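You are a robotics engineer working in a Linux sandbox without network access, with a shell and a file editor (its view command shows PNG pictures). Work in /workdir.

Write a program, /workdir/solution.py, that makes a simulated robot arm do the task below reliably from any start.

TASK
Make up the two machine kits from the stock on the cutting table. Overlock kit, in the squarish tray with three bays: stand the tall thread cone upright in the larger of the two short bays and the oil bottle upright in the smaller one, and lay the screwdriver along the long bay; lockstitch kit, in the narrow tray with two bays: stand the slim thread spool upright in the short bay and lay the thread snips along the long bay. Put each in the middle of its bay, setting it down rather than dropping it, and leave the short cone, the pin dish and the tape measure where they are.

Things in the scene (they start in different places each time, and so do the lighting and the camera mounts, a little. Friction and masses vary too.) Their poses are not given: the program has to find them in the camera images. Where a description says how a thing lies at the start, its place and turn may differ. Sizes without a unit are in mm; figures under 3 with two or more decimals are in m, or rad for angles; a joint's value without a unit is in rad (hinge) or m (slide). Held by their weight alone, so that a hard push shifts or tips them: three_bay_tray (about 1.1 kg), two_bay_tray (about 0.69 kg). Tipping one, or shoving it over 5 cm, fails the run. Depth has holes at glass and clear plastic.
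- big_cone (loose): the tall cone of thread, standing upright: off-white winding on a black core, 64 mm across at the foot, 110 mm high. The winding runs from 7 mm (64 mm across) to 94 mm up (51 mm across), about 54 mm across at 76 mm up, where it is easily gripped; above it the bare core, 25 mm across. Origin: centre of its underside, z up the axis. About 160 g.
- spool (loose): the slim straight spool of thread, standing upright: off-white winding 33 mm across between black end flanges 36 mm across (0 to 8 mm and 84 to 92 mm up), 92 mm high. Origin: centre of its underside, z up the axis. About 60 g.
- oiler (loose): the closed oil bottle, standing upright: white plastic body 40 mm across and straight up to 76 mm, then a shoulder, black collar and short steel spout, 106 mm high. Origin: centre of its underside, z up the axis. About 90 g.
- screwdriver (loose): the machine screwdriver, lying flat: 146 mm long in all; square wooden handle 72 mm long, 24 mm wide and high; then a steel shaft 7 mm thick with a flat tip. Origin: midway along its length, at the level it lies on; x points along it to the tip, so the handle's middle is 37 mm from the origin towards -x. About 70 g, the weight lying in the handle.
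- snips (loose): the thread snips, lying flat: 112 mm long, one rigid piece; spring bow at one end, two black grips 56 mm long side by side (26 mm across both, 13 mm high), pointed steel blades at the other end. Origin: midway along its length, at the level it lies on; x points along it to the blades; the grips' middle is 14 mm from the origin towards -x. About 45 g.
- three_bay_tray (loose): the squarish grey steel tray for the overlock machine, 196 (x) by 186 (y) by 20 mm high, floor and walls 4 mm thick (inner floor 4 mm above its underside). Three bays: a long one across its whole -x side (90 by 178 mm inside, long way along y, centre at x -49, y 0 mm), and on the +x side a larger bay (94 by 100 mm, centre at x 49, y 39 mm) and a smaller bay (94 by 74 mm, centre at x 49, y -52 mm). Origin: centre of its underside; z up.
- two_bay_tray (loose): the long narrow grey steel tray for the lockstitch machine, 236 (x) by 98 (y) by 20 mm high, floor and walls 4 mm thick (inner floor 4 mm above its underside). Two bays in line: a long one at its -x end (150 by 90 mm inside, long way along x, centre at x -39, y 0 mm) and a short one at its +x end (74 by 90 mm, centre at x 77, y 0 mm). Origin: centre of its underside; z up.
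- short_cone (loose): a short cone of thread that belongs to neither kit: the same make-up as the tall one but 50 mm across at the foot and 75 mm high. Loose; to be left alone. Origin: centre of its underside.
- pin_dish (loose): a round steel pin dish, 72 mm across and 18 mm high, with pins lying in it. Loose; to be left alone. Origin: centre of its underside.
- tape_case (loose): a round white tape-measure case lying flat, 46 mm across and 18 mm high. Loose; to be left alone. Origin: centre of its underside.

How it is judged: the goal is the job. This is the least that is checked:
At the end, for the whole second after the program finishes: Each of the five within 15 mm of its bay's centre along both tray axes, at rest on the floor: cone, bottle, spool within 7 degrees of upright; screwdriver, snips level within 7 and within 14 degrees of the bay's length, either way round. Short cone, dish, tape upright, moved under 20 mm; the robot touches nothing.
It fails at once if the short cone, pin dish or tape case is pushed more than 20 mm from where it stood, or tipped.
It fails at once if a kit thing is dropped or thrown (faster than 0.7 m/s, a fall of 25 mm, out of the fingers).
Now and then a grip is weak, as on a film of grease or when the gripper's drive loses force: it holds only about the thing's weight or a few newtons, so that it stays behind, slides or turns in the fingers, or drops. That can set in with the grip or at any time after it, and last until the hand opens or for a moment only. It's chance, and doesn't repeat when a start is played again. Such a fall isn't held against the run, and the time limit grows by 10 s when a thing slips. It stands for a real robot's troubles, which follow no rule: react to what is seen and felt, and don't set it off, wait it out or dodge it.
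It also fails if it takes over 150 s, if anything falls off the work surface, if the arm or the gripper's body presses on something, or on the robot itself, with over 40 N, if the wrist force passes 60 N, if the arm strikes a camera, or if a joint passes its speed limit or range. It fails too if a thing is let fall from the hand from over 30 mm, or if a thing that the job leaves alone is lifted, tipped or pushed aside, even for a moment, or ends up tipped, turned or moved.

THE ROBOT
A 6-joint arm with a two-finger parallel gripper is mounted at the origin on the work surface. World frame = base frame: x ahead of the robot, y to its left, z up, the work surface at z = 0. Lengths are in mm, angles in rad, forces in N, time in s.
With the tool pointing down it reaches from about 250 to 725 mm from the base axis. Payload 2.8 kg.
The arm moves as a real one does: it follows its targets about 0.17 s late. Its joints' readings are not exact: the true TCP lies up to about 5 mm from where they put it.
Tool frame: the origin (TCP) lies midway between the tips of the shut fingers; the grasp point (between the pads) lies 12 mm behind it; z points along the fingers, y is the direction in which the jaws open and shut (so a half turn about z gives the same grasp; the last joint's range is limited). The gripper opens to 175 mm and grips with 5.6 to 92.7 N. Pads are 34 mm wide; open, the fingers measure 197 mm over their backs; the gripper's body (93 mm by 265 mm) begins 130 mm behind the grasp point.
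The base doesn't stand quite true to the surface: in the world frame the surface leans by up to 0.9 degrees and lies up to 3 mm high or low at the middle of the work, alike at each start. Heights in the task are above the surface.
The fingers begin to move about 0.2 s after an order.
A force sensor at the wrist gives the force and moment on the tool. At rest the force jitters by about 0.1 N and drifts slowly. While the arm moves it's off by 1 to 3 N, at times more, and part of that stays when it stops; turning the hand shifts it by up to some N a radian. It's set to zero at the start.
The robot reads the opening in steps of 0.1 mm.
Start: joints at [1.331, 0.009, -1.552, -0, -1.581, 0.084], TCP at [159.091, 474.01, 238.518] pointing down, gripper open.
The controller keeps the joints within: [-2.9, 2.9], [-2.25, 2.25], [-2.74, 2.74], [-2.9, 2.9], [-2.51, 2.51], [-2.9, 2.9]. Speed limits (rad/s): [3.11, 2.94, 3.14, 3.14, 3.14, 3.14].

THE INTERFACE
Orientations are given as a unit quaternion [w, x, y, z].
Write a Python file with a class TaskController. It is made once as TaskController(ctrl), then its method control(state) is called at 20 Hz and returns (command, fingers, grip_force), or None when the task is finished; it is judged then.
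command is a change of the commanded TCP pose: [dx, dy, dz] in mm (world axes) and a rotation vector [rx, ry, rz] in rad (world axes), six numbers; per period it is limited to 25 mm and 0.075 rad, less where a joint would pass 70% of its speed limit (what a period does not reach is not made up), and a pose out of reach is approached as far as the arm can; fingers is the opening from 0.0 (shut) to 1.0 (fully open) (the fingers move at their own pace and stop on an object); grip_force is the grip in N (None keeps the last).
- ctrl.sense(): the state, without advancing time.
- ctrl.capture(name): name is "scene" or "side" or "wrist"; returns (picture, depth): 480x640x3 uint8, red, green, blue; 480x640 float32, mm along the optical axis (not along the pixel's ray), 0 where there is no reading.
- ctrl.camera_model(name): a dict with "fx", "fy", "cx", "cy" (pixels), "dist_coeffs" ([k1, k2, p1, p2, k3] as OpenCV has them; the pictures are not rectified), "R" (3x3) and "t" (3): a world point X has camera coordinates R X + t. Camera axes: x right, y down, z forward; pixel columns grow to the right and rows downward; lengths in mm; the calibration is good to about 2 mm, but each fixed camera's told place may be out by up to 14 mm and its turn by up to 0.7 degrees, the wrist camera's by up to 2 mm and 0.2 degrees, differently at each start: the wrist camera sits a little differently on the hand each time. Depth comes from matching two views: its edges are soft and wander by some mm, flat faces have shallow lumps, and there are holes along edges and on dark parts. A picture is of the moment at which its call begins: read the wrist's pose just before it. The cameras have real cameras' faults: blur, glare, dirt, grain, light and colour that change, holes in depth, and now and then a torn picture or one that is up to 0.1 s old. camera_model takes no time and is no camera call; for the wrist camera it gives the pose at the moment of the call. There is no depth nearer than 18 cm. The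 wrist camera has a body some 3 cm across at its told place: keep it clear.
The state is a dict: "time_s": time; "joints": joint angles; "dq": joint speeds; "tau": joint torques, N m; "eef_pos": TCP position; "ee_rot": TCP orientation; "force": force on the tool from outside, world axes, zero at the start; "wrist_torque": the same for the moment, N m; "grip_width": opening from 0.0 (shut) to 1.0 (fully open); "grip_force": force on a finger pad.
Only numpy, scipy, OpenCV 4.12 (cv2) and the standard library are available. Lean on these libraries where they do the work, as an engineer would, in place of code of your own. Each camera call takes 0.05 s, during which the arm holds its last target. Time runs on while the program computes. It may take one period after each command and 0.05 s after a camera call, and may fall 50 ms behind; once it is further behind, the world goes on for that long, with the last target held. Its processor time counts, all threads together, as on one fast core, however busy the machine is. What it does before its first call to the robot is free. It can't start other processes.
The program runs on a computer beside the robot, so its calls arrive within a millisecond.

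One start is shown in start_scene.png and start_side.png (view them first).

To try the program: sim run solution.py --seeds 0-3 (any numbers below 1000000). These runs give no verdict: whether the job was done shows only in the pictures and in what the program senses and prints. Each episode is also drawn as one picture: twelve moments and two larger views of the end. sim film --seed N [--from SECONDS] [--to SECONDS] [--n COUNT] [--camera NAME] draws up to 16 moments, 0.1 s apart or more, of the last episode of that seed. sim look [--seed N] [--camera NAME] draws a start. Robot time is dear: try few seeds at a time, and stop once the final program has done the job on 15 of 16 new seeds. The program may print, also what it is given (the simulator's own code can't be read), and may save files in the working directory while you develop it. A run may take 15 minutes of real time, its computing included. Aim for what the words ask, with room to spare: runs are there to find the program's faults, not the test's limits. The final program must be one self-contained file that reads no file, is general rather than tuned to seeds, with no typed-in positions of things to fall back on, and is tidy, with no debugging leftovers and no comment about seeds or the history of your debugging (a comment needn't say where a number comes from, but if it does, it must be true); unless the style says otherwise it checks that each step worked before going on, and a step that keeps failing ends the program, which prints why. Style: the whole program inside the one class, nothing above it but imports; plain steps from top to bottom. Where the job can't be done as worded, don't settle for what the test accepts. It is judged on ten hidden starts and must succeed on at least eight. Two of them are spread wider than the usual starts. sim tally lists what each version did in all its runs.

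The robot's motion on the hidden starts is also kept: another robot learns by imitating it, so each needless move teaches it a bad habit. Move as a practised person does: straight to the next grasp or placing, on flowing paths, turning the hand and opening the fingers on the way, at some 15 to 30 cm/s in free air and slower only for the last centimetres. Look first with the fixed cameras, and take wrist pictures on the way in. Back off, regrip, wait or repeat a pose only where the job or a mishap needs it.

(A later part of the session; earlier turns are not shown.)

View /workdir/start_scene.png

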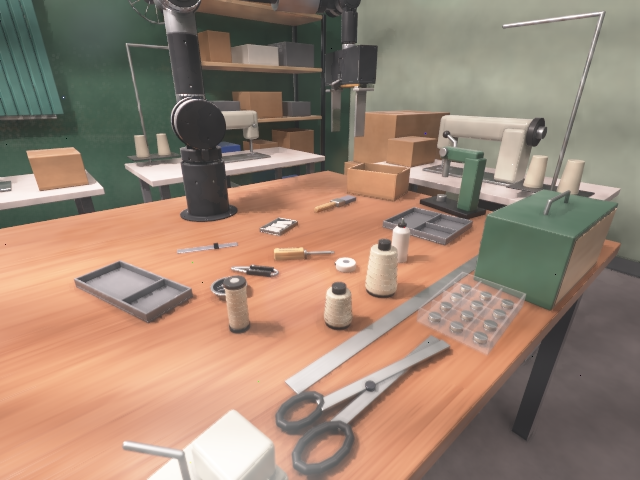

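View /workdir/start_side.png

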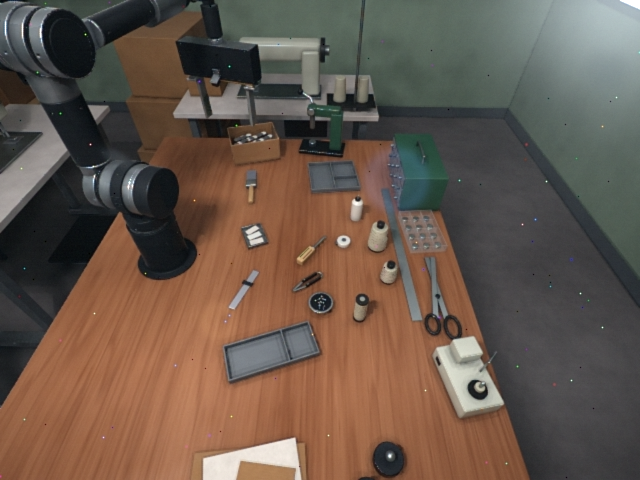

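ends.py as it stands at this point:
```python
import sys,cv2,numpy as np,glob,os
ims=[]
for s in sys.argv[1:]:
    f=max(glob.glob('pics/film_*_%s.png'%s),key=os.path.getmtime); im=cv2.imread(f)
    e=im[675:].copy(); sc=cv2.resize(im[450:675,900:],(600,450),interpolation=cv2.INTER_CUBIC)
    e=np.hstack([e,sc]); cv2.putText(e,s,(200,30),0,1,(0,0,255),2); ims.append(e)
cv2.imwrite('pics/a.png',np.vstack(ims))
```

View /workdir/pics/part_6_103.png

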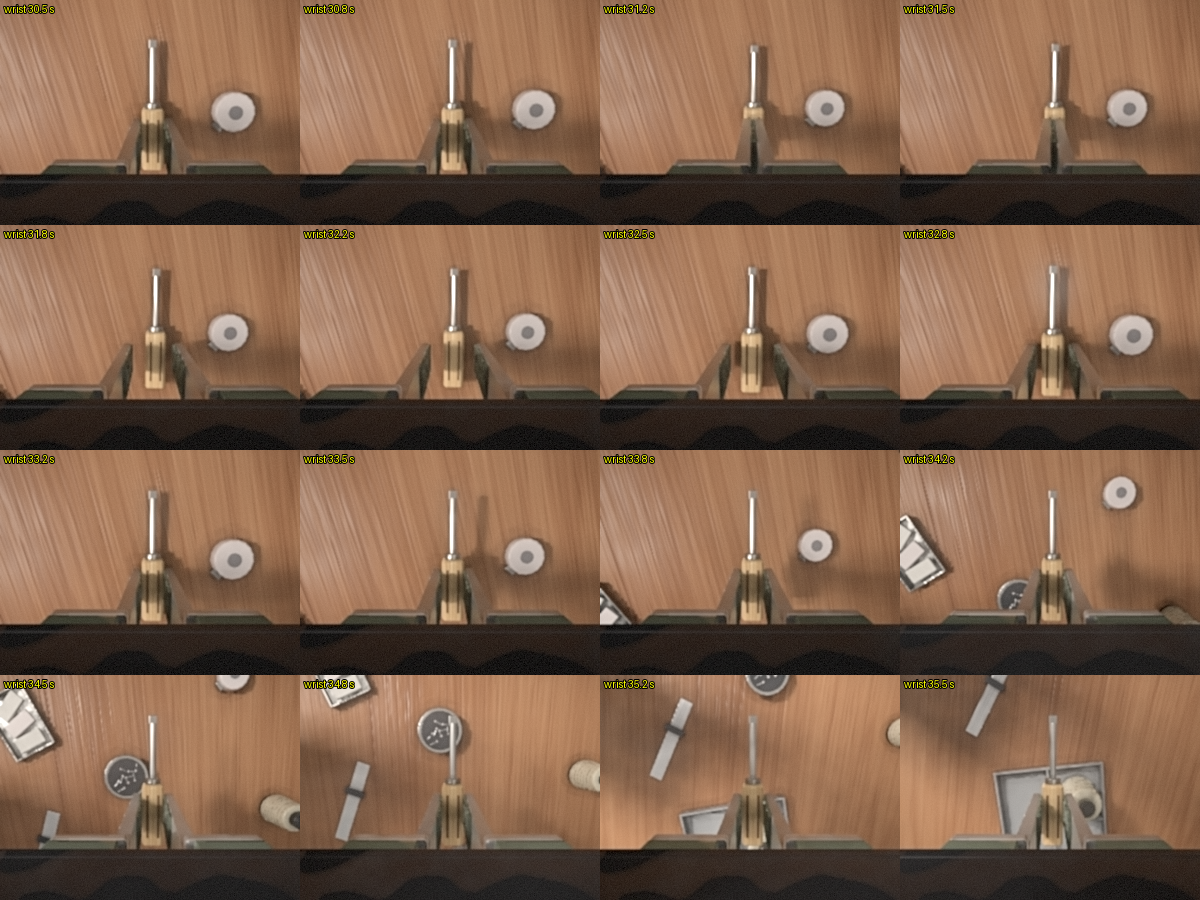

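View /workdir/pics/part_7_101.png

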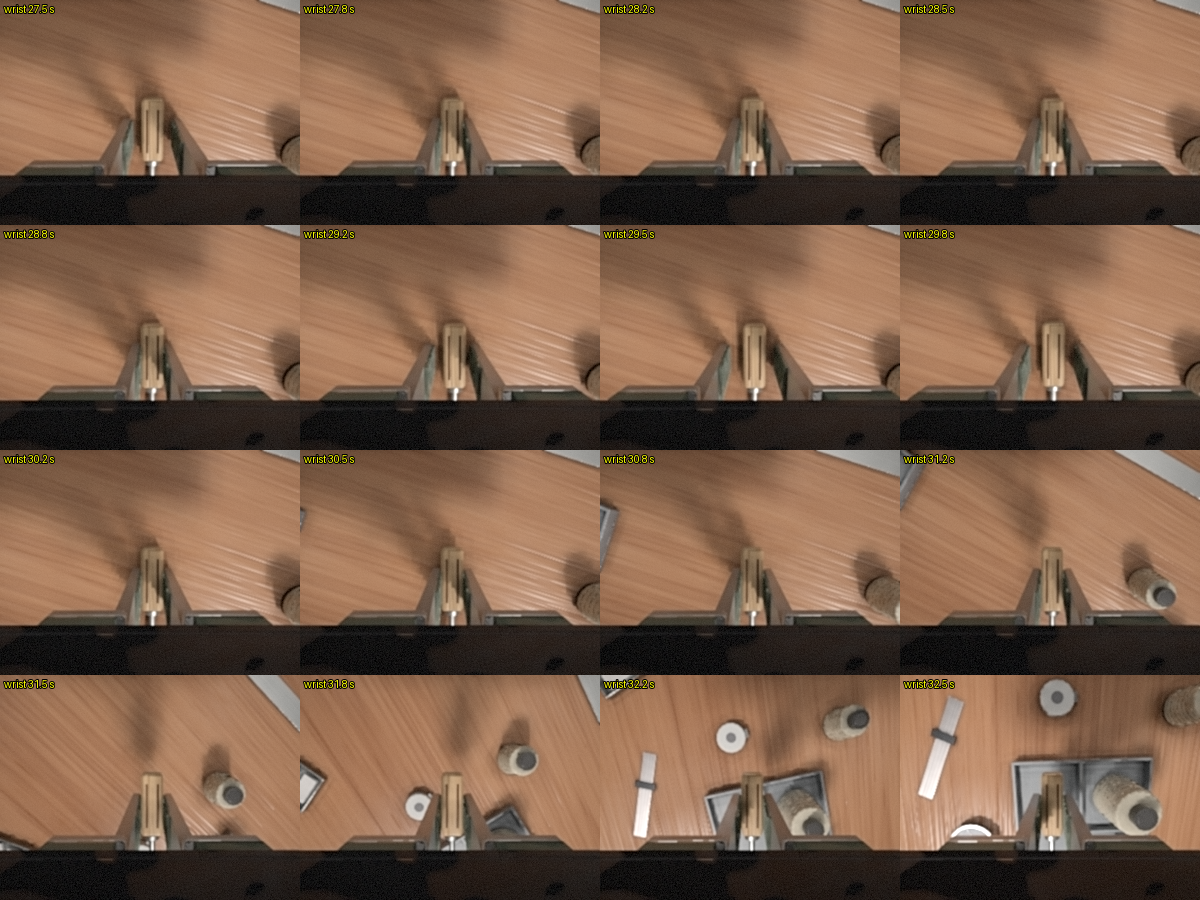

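```bash
cd /workdir && sim run solution.py --seeds 104-107 2>&1 | grep -v drawn; python3 ends.py 104 105 106 107
```

View /workdir/pics/a.png

```text
seed 104: ran (37.54 s, 0.79 s of it while the program computed)
  peaks (forces smoothed over 0.04 s; joint_speed as a share of its limit): {'wrist_N': 17.9, 'joint_speed': 0.39}
  printed:
    Both kits are made up.
seed 105: ran (40.36 s, 0.86 s of it while the program computed)
  peaks (forces smoothed over 0.04 s; joint_speed as a share of its limit): {'wrist_N': 16.62, 'joint_speed': 0.33}
  printed:
    bottle: slipped on lifting
    screwdriver: slipped on lifting
    Both kits are made up.
seed 106: ran (39.34 s, 0.79 s of it while the program computed)
  peaks (forces smoothed over 0.04 s; joint_speed as a share of its limit): {'wrist_N': 16.46, 'joint_speed': 0.36}
  printed:
    bottle: slipped on lifting
    Both kits are made up.
seed 107: ran (38.18 s, 0.73 s of it while the program computed)
  peaks (forces smoothed over 0.04 s; joint_speed as a share of its limit): {'wrist_N': 30.38, 'joint_speed': 0.21}
  printed:
    screwdriver: slipped on lifting
    Both kits are made up.
4 run
```

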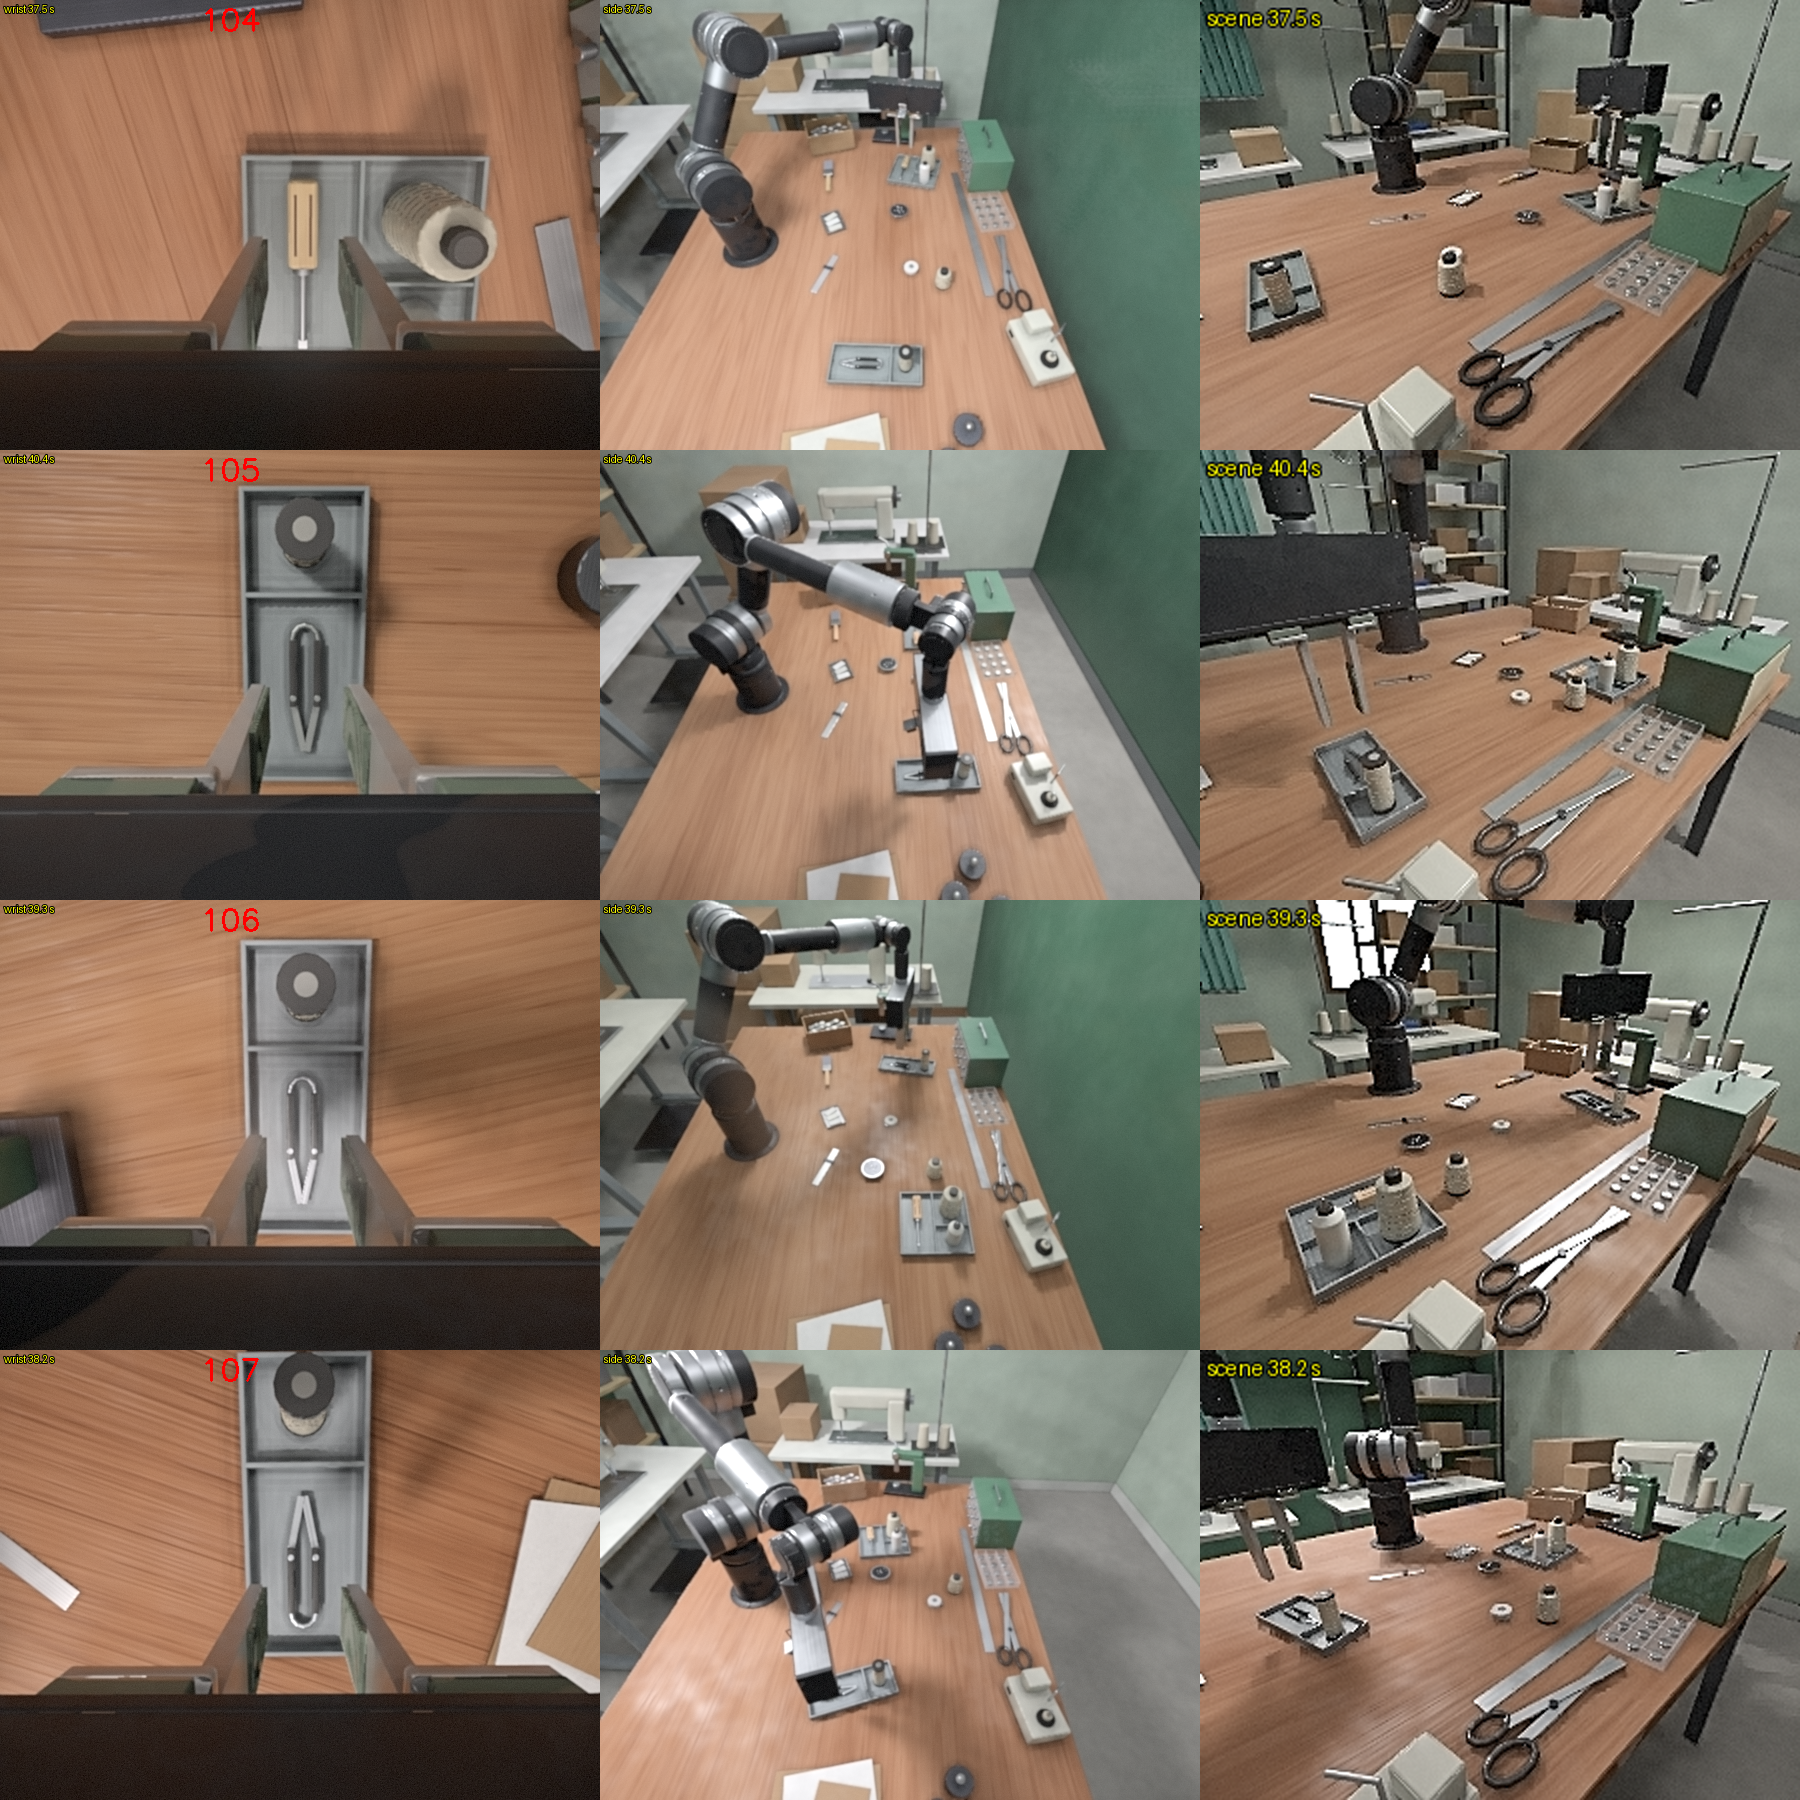

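```bash
cd /workdir && sim run dev.py --seeds 101-102 2>&1 | grep -v drawn; sim run dev.py --seeds 107 2>&1 | grep -v drawn; python3 - <<'E'
import pickle,glob,os,numpy as np
for f in sorted(glob.glob('runs/[0-9]*.pkl'),key=os.path.getmtime)[-7:]:
    log,fr,ev=pickle.load(open(f,'rb'))
    for e in ev:
        if 'got screwdriver' in e:
            t=float(e.split()[0]); print(f,e)
            print('   ',' '.join('%.1f/%.0f'%(st['grip_width']*175,st['grip_force']) for st,_,_,_ in log if t-.2<st['time_s']<t+1))
E
```

```text
seed 101: ran (33.69 s, 0.74 s of it while the program computed)
  peaks (forces smoothed over 0.04 s; joint_speed as a share of its limit): {'wrist_N': 22.46, 'joint_speed': 0.49}
  printed:
    pid 9075
    Both kits are made up.
       cone [-0.9  0.3] 5 1;   bottle [0.1 3.8] 3 1;   spool [-0.4  0.5] 5 1;   screwdriver [-0.2  0.5] 2 1;   snips [1.7 2.8] 4 1;
seed 102: ran (38.98 s, 0.68 s of it while the program computed)
  peaks (forces smoothed over 0.04 s; joint_speed as a share of its limit): {'wrist_N': 20.96, 'joint_speed': 0.41}
  printed:
    pid 9076
    spool: slipped on lifting
    Both kits are made up.
       cone [-0.6  2.4] 5 1;   bottle [2.1 3.8] 5 1;   spool [0.5 0.5] 5 2;   screwdriver [0.4 1. ] 5 1;   snips [-1.1  0.9] 2 1;
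2 run
seed 107: ran (35.93 s, 0.68 s of it while the program computed)
  peaks (forces smoothed over 0.04 s; joint_speed as a share of its limit): {'wrist_N': 18.7, 'joint_speed': 0.21}
  printed:
    pid 20138
    Both kits are made up.
       cone [1.9 4.1] 5 1;   bottle [0.7 3.6] 5 1;   spool [0.5 1.8] 4 1;   screwdriver [0.9 2.8] 4 1;   snips [-1.1  0.5] 2 1;
1 run
runs/30601.pkl 31.07 got screwdriver w 23.9 G [-33.2   0.    4.6] yaw 76 pitch 0
    36.3/0 24.6/0 23.9/18 23.9/18 23.9/18 23.9/18 23.9/18 23.9/18 23.9/18 23.9/18 23.9/18 23.9/18 23.9/18 23.9/18 23.9/18 23.9/18 23.9/18 23.9/18 23.9/18 23.9/18
runs/30604.pkl 31.73 got screwdriver w 23.9 G [32.6  0.   4.5] yaw -43 pitch 0
    46.5/0 36.3/0 24.6/0 23.9/18 23.9/18 24.1/18 24.1/18 24.1/18 23.9/18 23.9/18 23.9/18 23.9/18 23.9/18 23.9/18 23.9/18 23.9/18 23.9/18 23.9/18 23.9/18 23.9/18
runs/30603.pkl 26.38 got screwdriver w 23.9 G [-33.5  -0.    4.5] yaw -0 pitch 0
    36.3/0 24.6/0 23.9/18 23.9/18 23.9/18 23.9/18 23.9/18 23.9/18 23.9/18 23.9/18 23.9/18 23.9/18 23.9/18 23.9/18 23.9/18 23.9/18 23.9/18 23.9/18 23.9/18 23.9/18
runs/30605.pkl 26.24 got screwdriver w 23.9 G [-33.3   0.    4.5] yaw 91 pitch 0
    46.5/0 36.3/0 24.6/0 23.9/18 23.9/18 23.9/18 23.9/18 23.9/18 23.9/18 23.9/18 23.9/18 23.9/18 23.9/18 23.9/18 23.9/18 23.9/18 23.9/18 23.9/18 23.9/18 23.9/18
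runs/9075.pkl 28.09 got screwdriver w 23.9 G [-33.5   0.    4.5] yaw 17 pitch 0
    46.5/0 36.3/0 24.6/1 23.9/18 23.9/18 23.9/18 23.9/18 23.9/18 23.9/18 23.9/18 23.9/18 23.9/18 23.9/18 23.9/18 23.9/18 23.9/18 23.9/18 23.9/18 23.9/18 23.9/18
runs/9076.pkl 27.38 got screwdriver w 23.9 G [-33.5   0.    4.6] yaw 56 pitch 0
    36.3/0 24.6/1 23.9/18 23.9/18 23.9/18 23.9/18 23.9/18 23.9/18 23.9/18 23.9/18 23.9/18 23.9/18 23.9/18 23.9/18 23.9/18 23.9/18 23.9/18 23.9/18 23.9/18 23.9/18
runs/20138.pkl 23.53 got screwdriver w 23.9 G [-34.   -0.    4.5] yaw 35 pitch 0
    46.5/0 36.3/0 24.6/0 23.9/18 23.9/18 23.9/18 23.9/18 23.9/18 23.9/18 23.9/18 23.9/18 23.9/18 23.9/18 23.9/18 23.9/18 23.9/18 23.9/18 23.9/18 23.9/18 23.9/18
```

```bash
cd /workdir && sim run solution.py --seeds 108-111 2>&1 | grep -v drawn; python3 ends.py 108 109 110 111
```

View /workdir/pics/a.png

```text
seed 108: ran (38.25 s, 0.7 s of it while the program computed)
  peaks (forces smoothed over 0.04 s; joint_speed as a share of its limit): {'wrist_N': 21.65, 'joint_speed': 0.31}
  printed:
    Both kits are made up.
seed 109: ran (41.62 s, 0.72 s of it while the program computed)
  peaks (forces smoothed over 0.04 s; joint_speed as a share of its limit): {'wrist_N': 26.32, 'joint_speed': 0.42}
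  printed:
    screwdriver: slipped on lifting
    screwdriver: slipped on lifting
    Both kits are made up.
seed 110: ran (37.89 s, 0.69 s of it while the program computed)
  peaks (forces smoothed over 0.04 s; joint_speed as a share of its limit): {'wrist_N': 18.99, 'joint_speed': 0.41}
  printed:
    Both kits are made up.
seed 111: ran (34.28 s, 0.68 s of it while the program computed)
  peaks (forces smoothed over 0.04 s; joint_speed as a share of its limit): {'wrist_N': 26.88, 'joint_speed': 0.28}
  printed:
    Both kits are made up.
4 run
```

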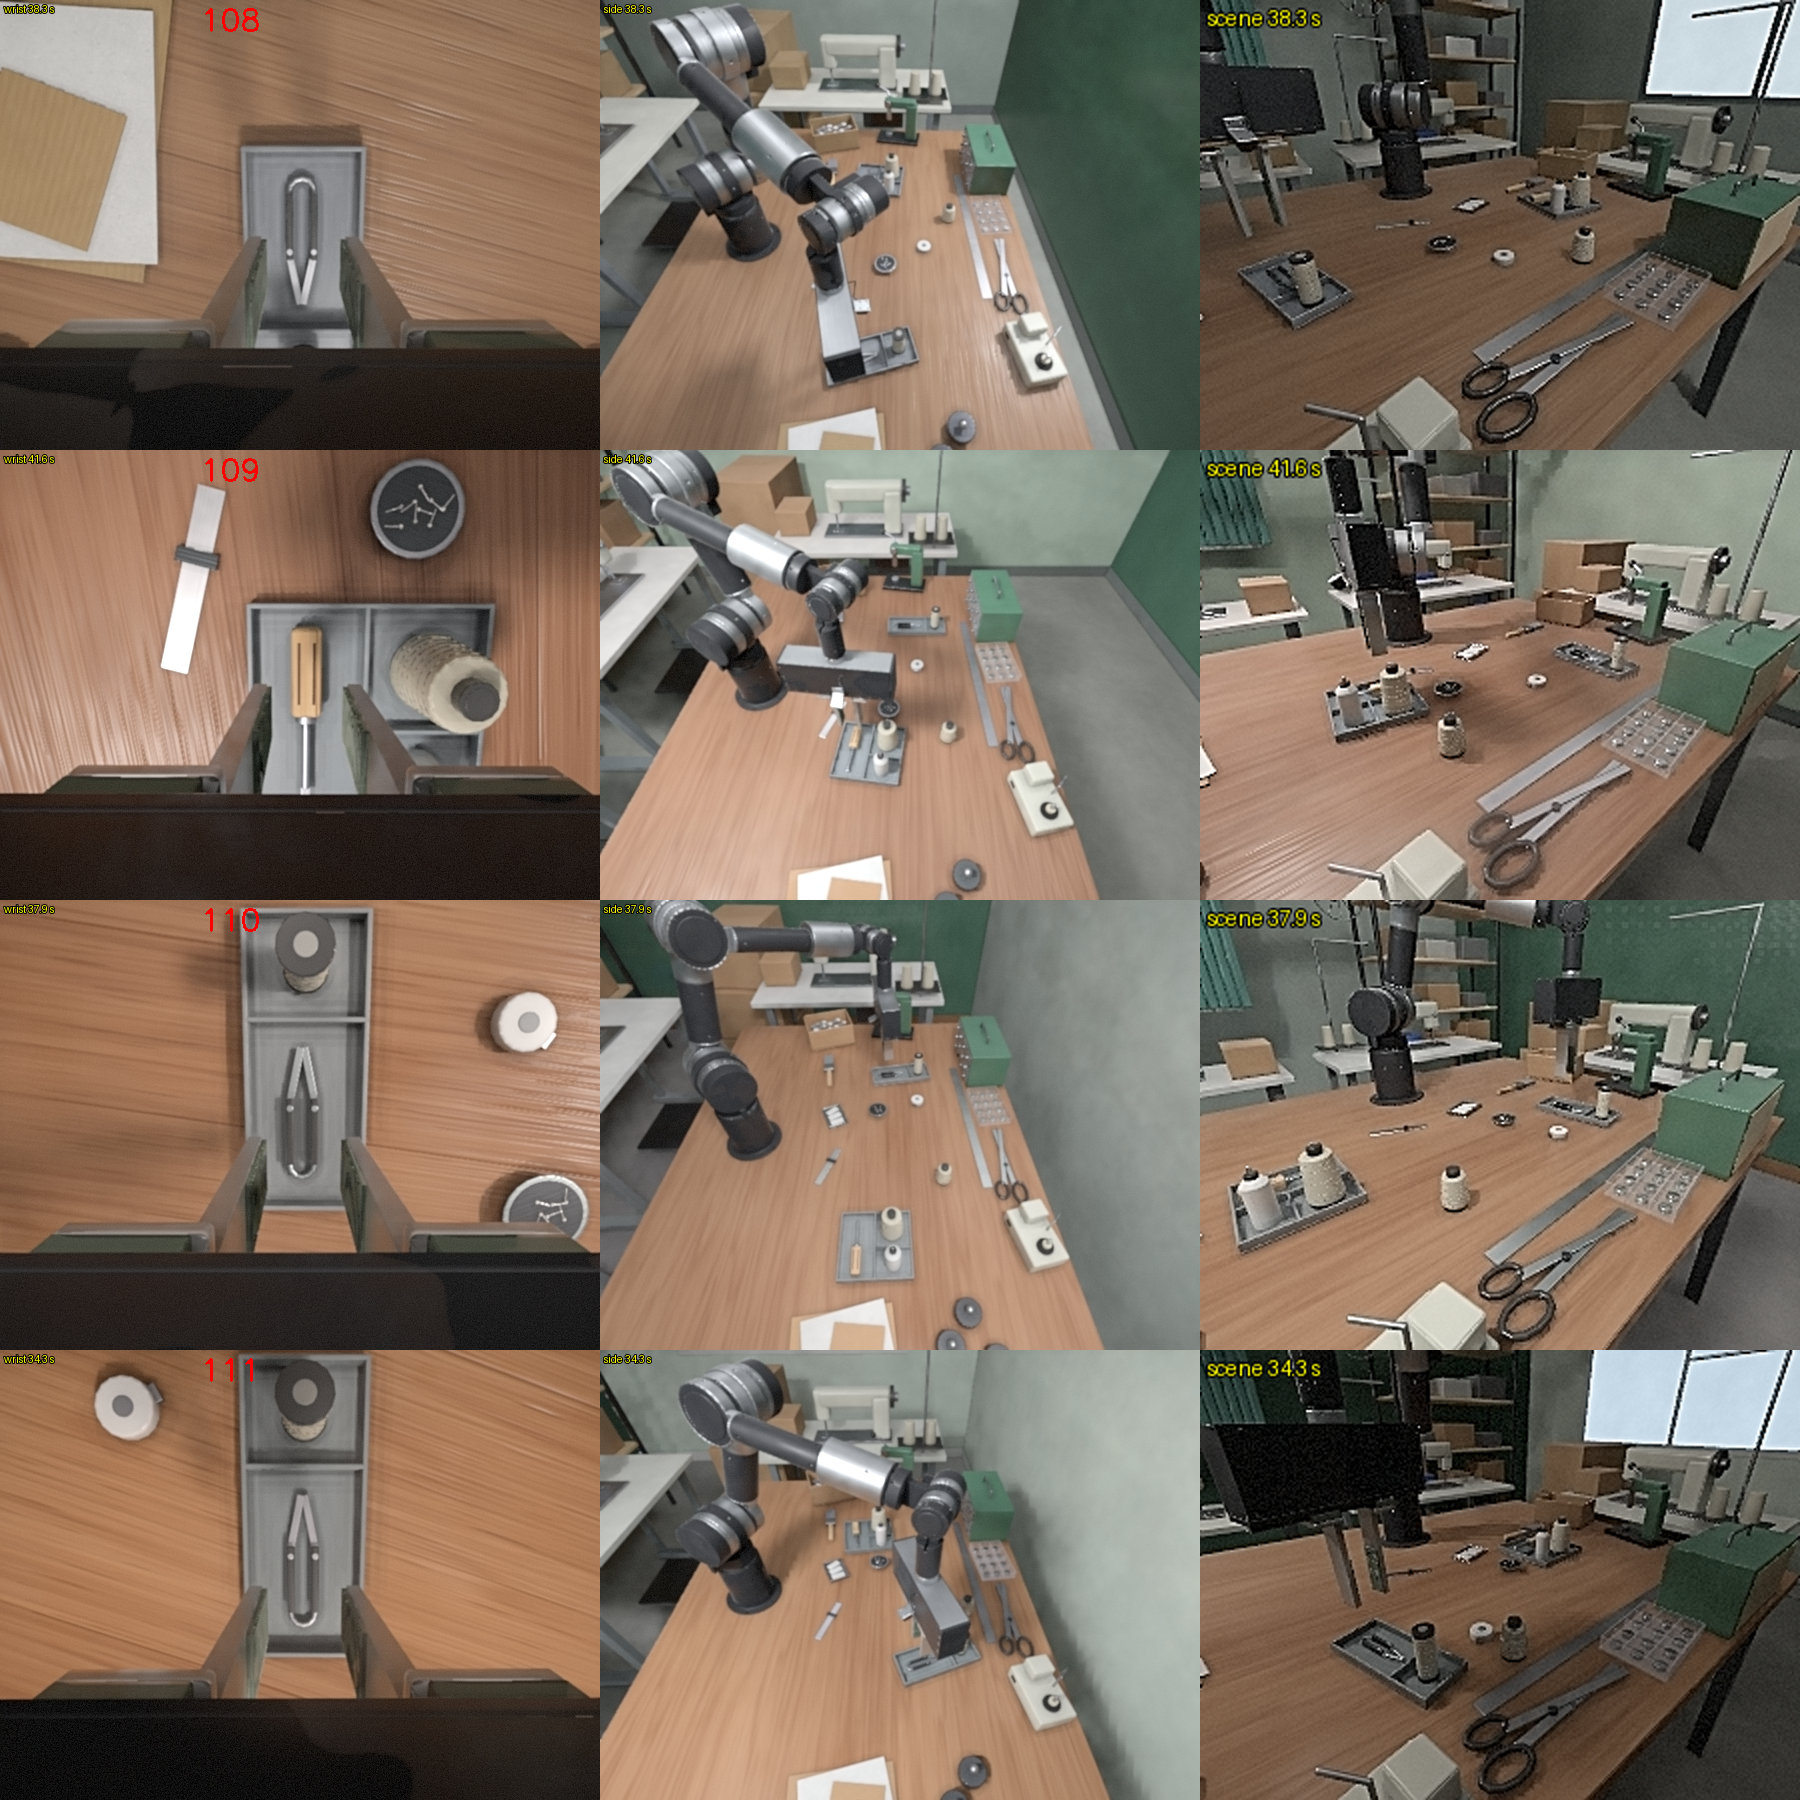

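```bash
cd /workdir && sim film --seed 109 --from 31.5 --to 37.5 --n 16 --camera wrist; sim run dev.py --seeds 109 2>&1 | grep -v drawn
```

```text
picture: /workdir/pics/part_8_109.png
seed 109: ran (37.15 s, 0.7 s of it while the program computed)
  peaks (forces smoothed over 0.04 s; joint_speed as a share of its limit): {'wrist_N': 27.93, 'joint_speed': 0.43}
  printed:
    pid 18544
    Both kits are made up.
       cone [0.3 0. ] 5 1;   bottle [-2.6  0.6] 5 1;   spool [-1.8  2.3] 5 1;   screwdriver [-0.3  1.1] 2 1;   snips [ 0.2 -1.1] 5 1;
1 run
```

View /workdir/pics/part_8_109.png

```bash
cd /workdir && cat > wg.py <<'E'
# offline: margins of the in-hand watch on logged lifts
import pickle,glob,os,re,numpy as np
from types import SimpleNamespace as NS
from scipy.spatial.transform import Rotation
ns={}; exec(open('solution.py').read(),ns); TC=ns['TaskController']
class C:
    def sense(s): return s.st
    def camera_model(s,n): return s.m
    def capture(s,n): return None,np.repeat(np.repeat(s.d,2,0),2,1).astype(np.float32)/10
c=C(); T=TC(c); th=T.things['screwdriver']
for f in sorted(glob.glob('runs/[0-9]*.pkl'),key=os.path.getmtime)[-8:]:
    log,fr,ev=pickle.load(open(f,'rb'))
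    for e in ev:
        if 'got screwdriver' in e:
            t=float(e.split()[0]); G=np.array(re.search(r'\[(.*)\]',e)[1].split(),float)
            R0=np.diag([1.,-1,-1]) if G[0]>0 else np.diag([-1.,1,-1]); out=[]
            for n,m,st,_,d in fr:
                if t<st['time_s']<t+.9:
                    c.st,c.m,c.d=st,m,d; v=T.view('wrist'); T.plane=v.plane
                    q=v.in_tool[(v.points[:,2]>9)&(abs(v.in_tool[:,1])<35)]
                    R,p=T.fit(th,R0,G,q,[2,4],15); w=v.tcp+v.tool@p
                    a=T.agreement(th,v.tool@R,w-(0,0,T.table_z(w,v.plane)),v)
                    out.append('mv%.1f tn%.2f s%.2f q%.2f'%(np.linalg.norm(p+R@th.grip-G-R0@th.grip),Rotation.from_matrix(R@R0.T).magnitude(),*a))
            print(f,' | '.join(out))
E
python3 wg.py
```

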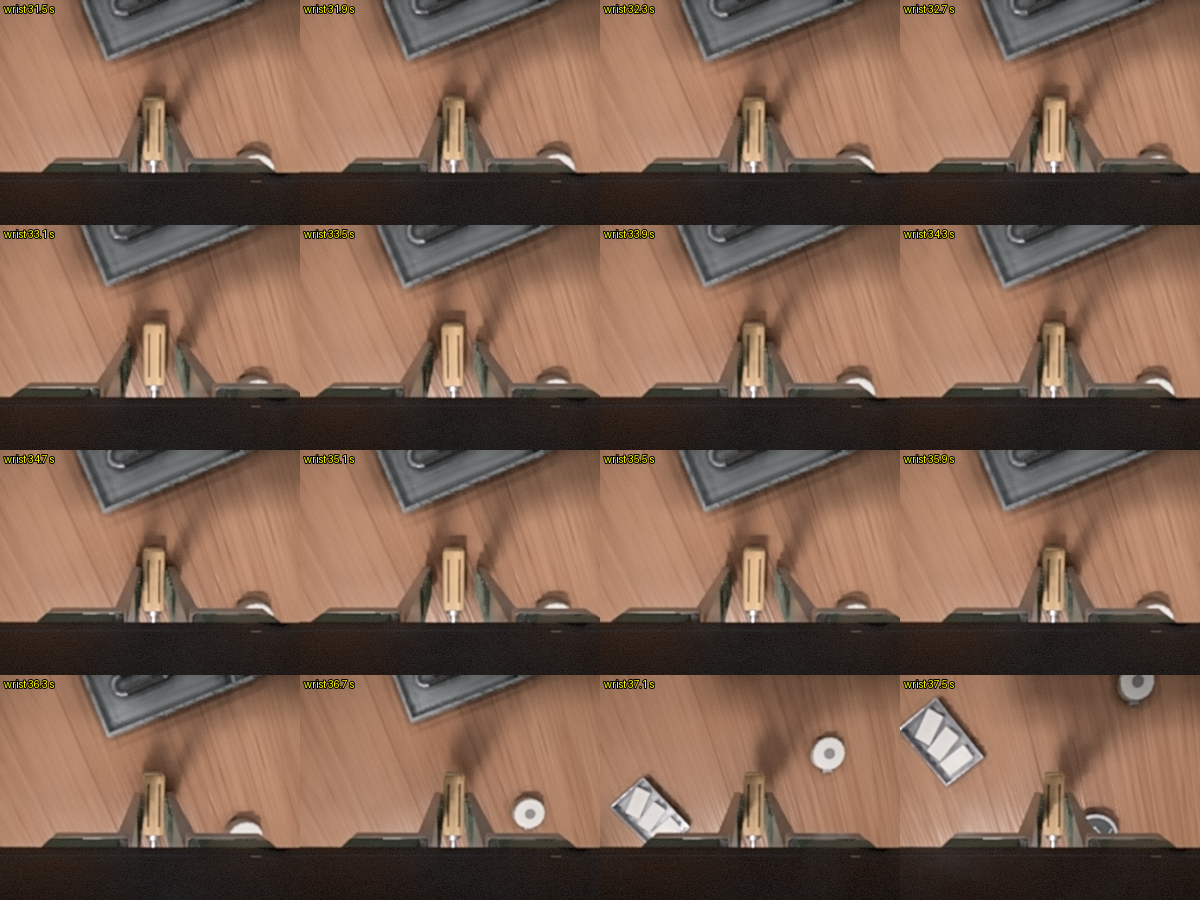

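```text
runs/30601.pkl mv0.2 tn0.01 s0.78 q0.91 | mv0.2 tn0.02 s0.76 q0.92 | mv0.2 tn0.02 s0.76 q0.91 | mv0.2 tn0.02 s0.76 q0.91
runs/30604.pkl mv0.3 tn0.01 s0.98 q0.90 | mv0.3 tn0.01 s0.98 q0.89 | mv0.3 tn0.01 s0.96 q0.89 | mv0.3 tn0.01 s0.96 q0.89
runs/30603.pkl mv0.5 tn0.01 s0.74 q0.91 | mv0.4 tn0.02 s0.74 q0.90 | mv0.4 tn0.01 s0.75 q0.91 | mv0.5 tn0.01 s0.73 q0.90
runs/30605.pkl mv0.7 tn0.02 s0.79 q0.91 | mv0.5 tn0.02 s0.79 q0.92 | mv0.6 tn0.02 s0.78 q0.92 | mv0.6 tn0.01 s0.77 q0.92
runs/9075.pkl mv0.0 tn0.02 s0.77 q0.93 | mv0.0 tn0.02 s0.77 q0.91 | mv0.1 tn0.02 s0.77 q0.91 | mv0.0 tn0.02 s0.77 q0.92
runs/9076.pkl mv0.5 tn0.02 s0.74 q0.92 | mv0.6 tn0.02 s0.74 q0.92 | mv0.5 tn0.02 s0.73 q0.93 | mv0.6 tn0.02 s0.74 q0.92
runs/20138.pkl mv0.6 tn0.02 s0.75 q0.90 | mv0.6 tn0.02 s0.76 q0.91 | mv0.6 tn0.02 s0.76 q0.92 | mv0.7 tn0.01 s0.75 q0.90
runs/18544.pkl mv0.7 tn0.01 s0.74 q0.93 | mv0.8 tn0.01 s0.75 q0.92 | mv0.7 tn0.02 s0.74 q0.92 | mv0.6 tn0.02 s0.74 q0.93
```

```bash
cd /workdir && sim run solution.py --seeds 112-115 2>&1 | grep -v drawn; python3 ends.py 112 113 114 115; sim tally | tail -7; md5sum solution.py
```

View /workdir/pics/a.png

```text
seed 112: ran (43.25 s, 0.95 s of it while the program computed)
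  peaks (forces smoothed over 0.04 s; joint_speed as a share of its limit): {'wrist_N': 16.68, 'joint_speed': 0.32}
  printed:
    snips: slipped on lifting
    snips: not where it was thought to be
    Both kits are made up.
seed 113: ran (35.53 s, 0.72 s of it while the program computed)
  peaks (forces smoothed over 0.04 s; joint_speed as a share of its limit): {'wrist_N': 21.82, 'joint_speed': 0.2}
  printed:
    Both kits are made up.
seed 114: ran (38.28 s, 0.68 s of it while the program computed)
  peaks (forces smoothed over 0.04 s; joint_speed as a share of its limit): {'wrist_N': 17.19, 'joint_speed': 0.42}
  printed:
    Both kits are made up.
seed 115: ran (42.28 s, 0.97 s of it while the program computed)
  peaks (forces smoothed over 0.04 s; joint_speed as a share of its limit): {'wrist_N': 25.52, 'joint_speed': 0.35}
  printed:
    spool: slipped on lifting
    snips: slipped on lifting
    Both kits are made up.
4 run
version 6, dev.py: 8 runs, on seeds 0-7; peak wrist force 56 N, highest fall 1 mm, largest shift of a thing to be left alone 0 mm
version 7, dev.py: 2 runs, on seeds 7-8; peak wrist force 62 N, highest fall 70 mm, largest shift of a thing to be left alone 10 mm
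version 8, dev.py: 3 runs, on seeds 8-10; peak wrist force 25 N, highest fall 49 mm, largest shift of a thing to be left alone 8 mm
version 9, dev.py: 4 runs, on seeds 9-12; peak wrist force 27 N, highest fall 0 mm, largest shift of a thing to be left alone 0 mm
version 10, dev.py: 4 runs, on seeds 13-15; peak wrist force 63 N, highest fall 89 mm, largest shift of a thing to be left alone 7 mm
version 11, dev.py: 9 runs, on seeds 15-19,101-102,107,109; peak wrist force 28 N, highest fall 51 mm, largest shift of a thing to be left alone 0 mm
version 12, solution.py as it stands: 16 runs, on seeds 100-115; peak wrist force 30 N, highest fall 3 mm, largest shift of a thing to be left alone 0 mm
89830a84e77fe4d7301896a51c6001f9  solution.py
```

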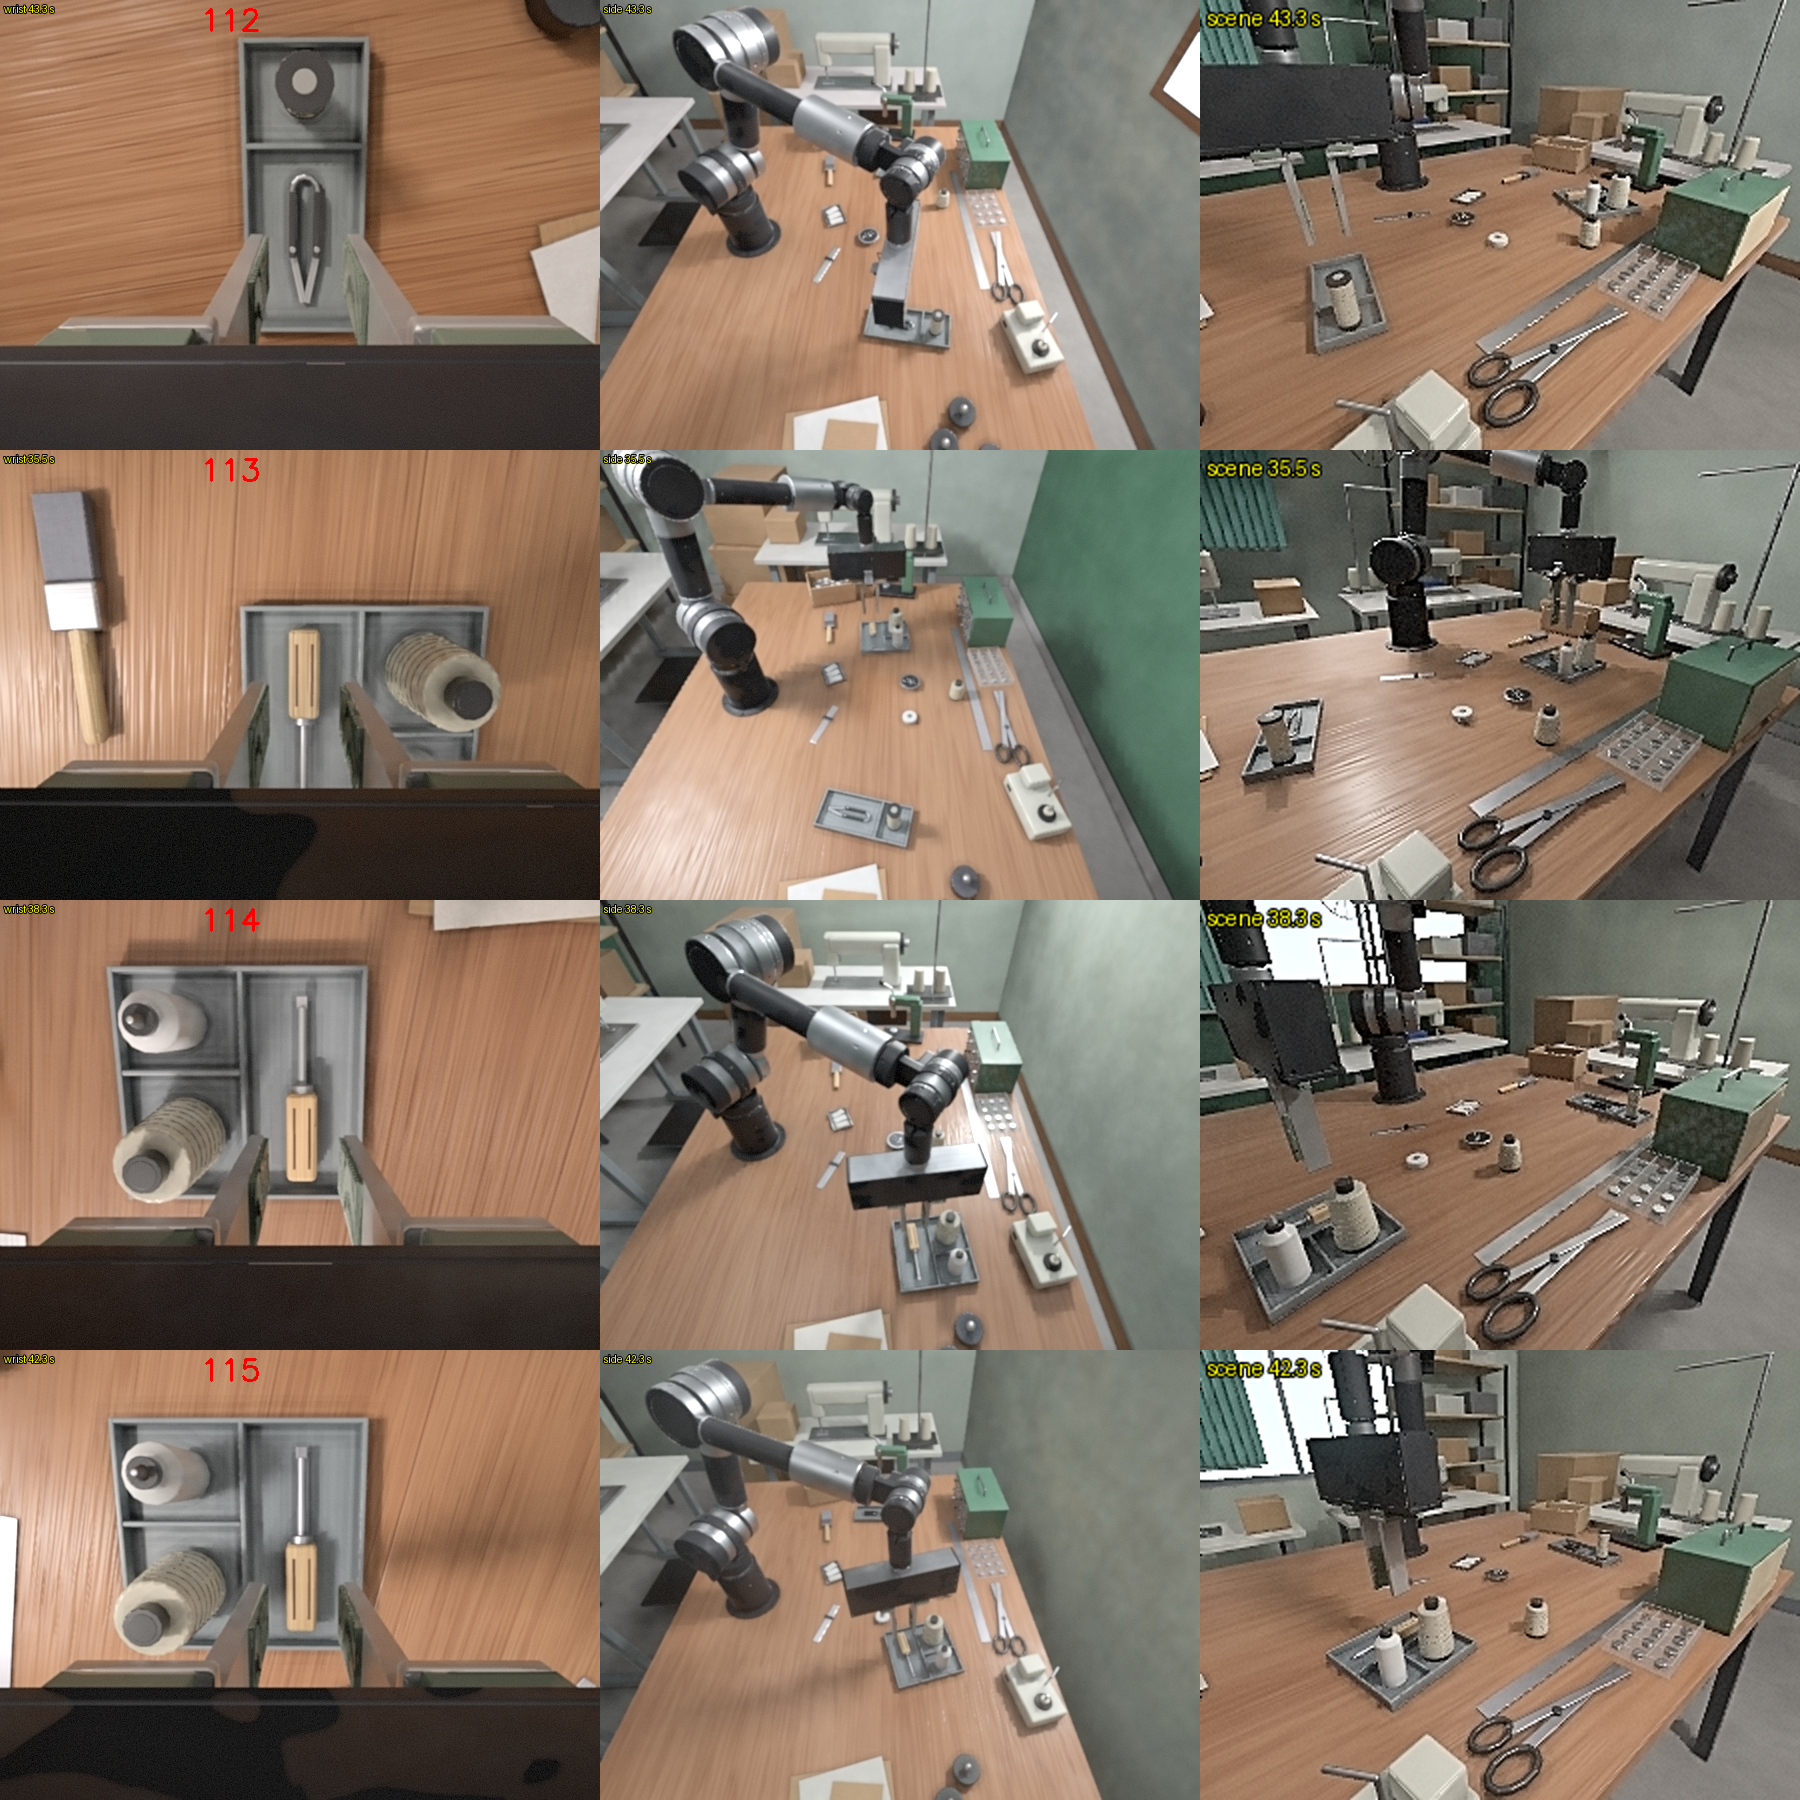

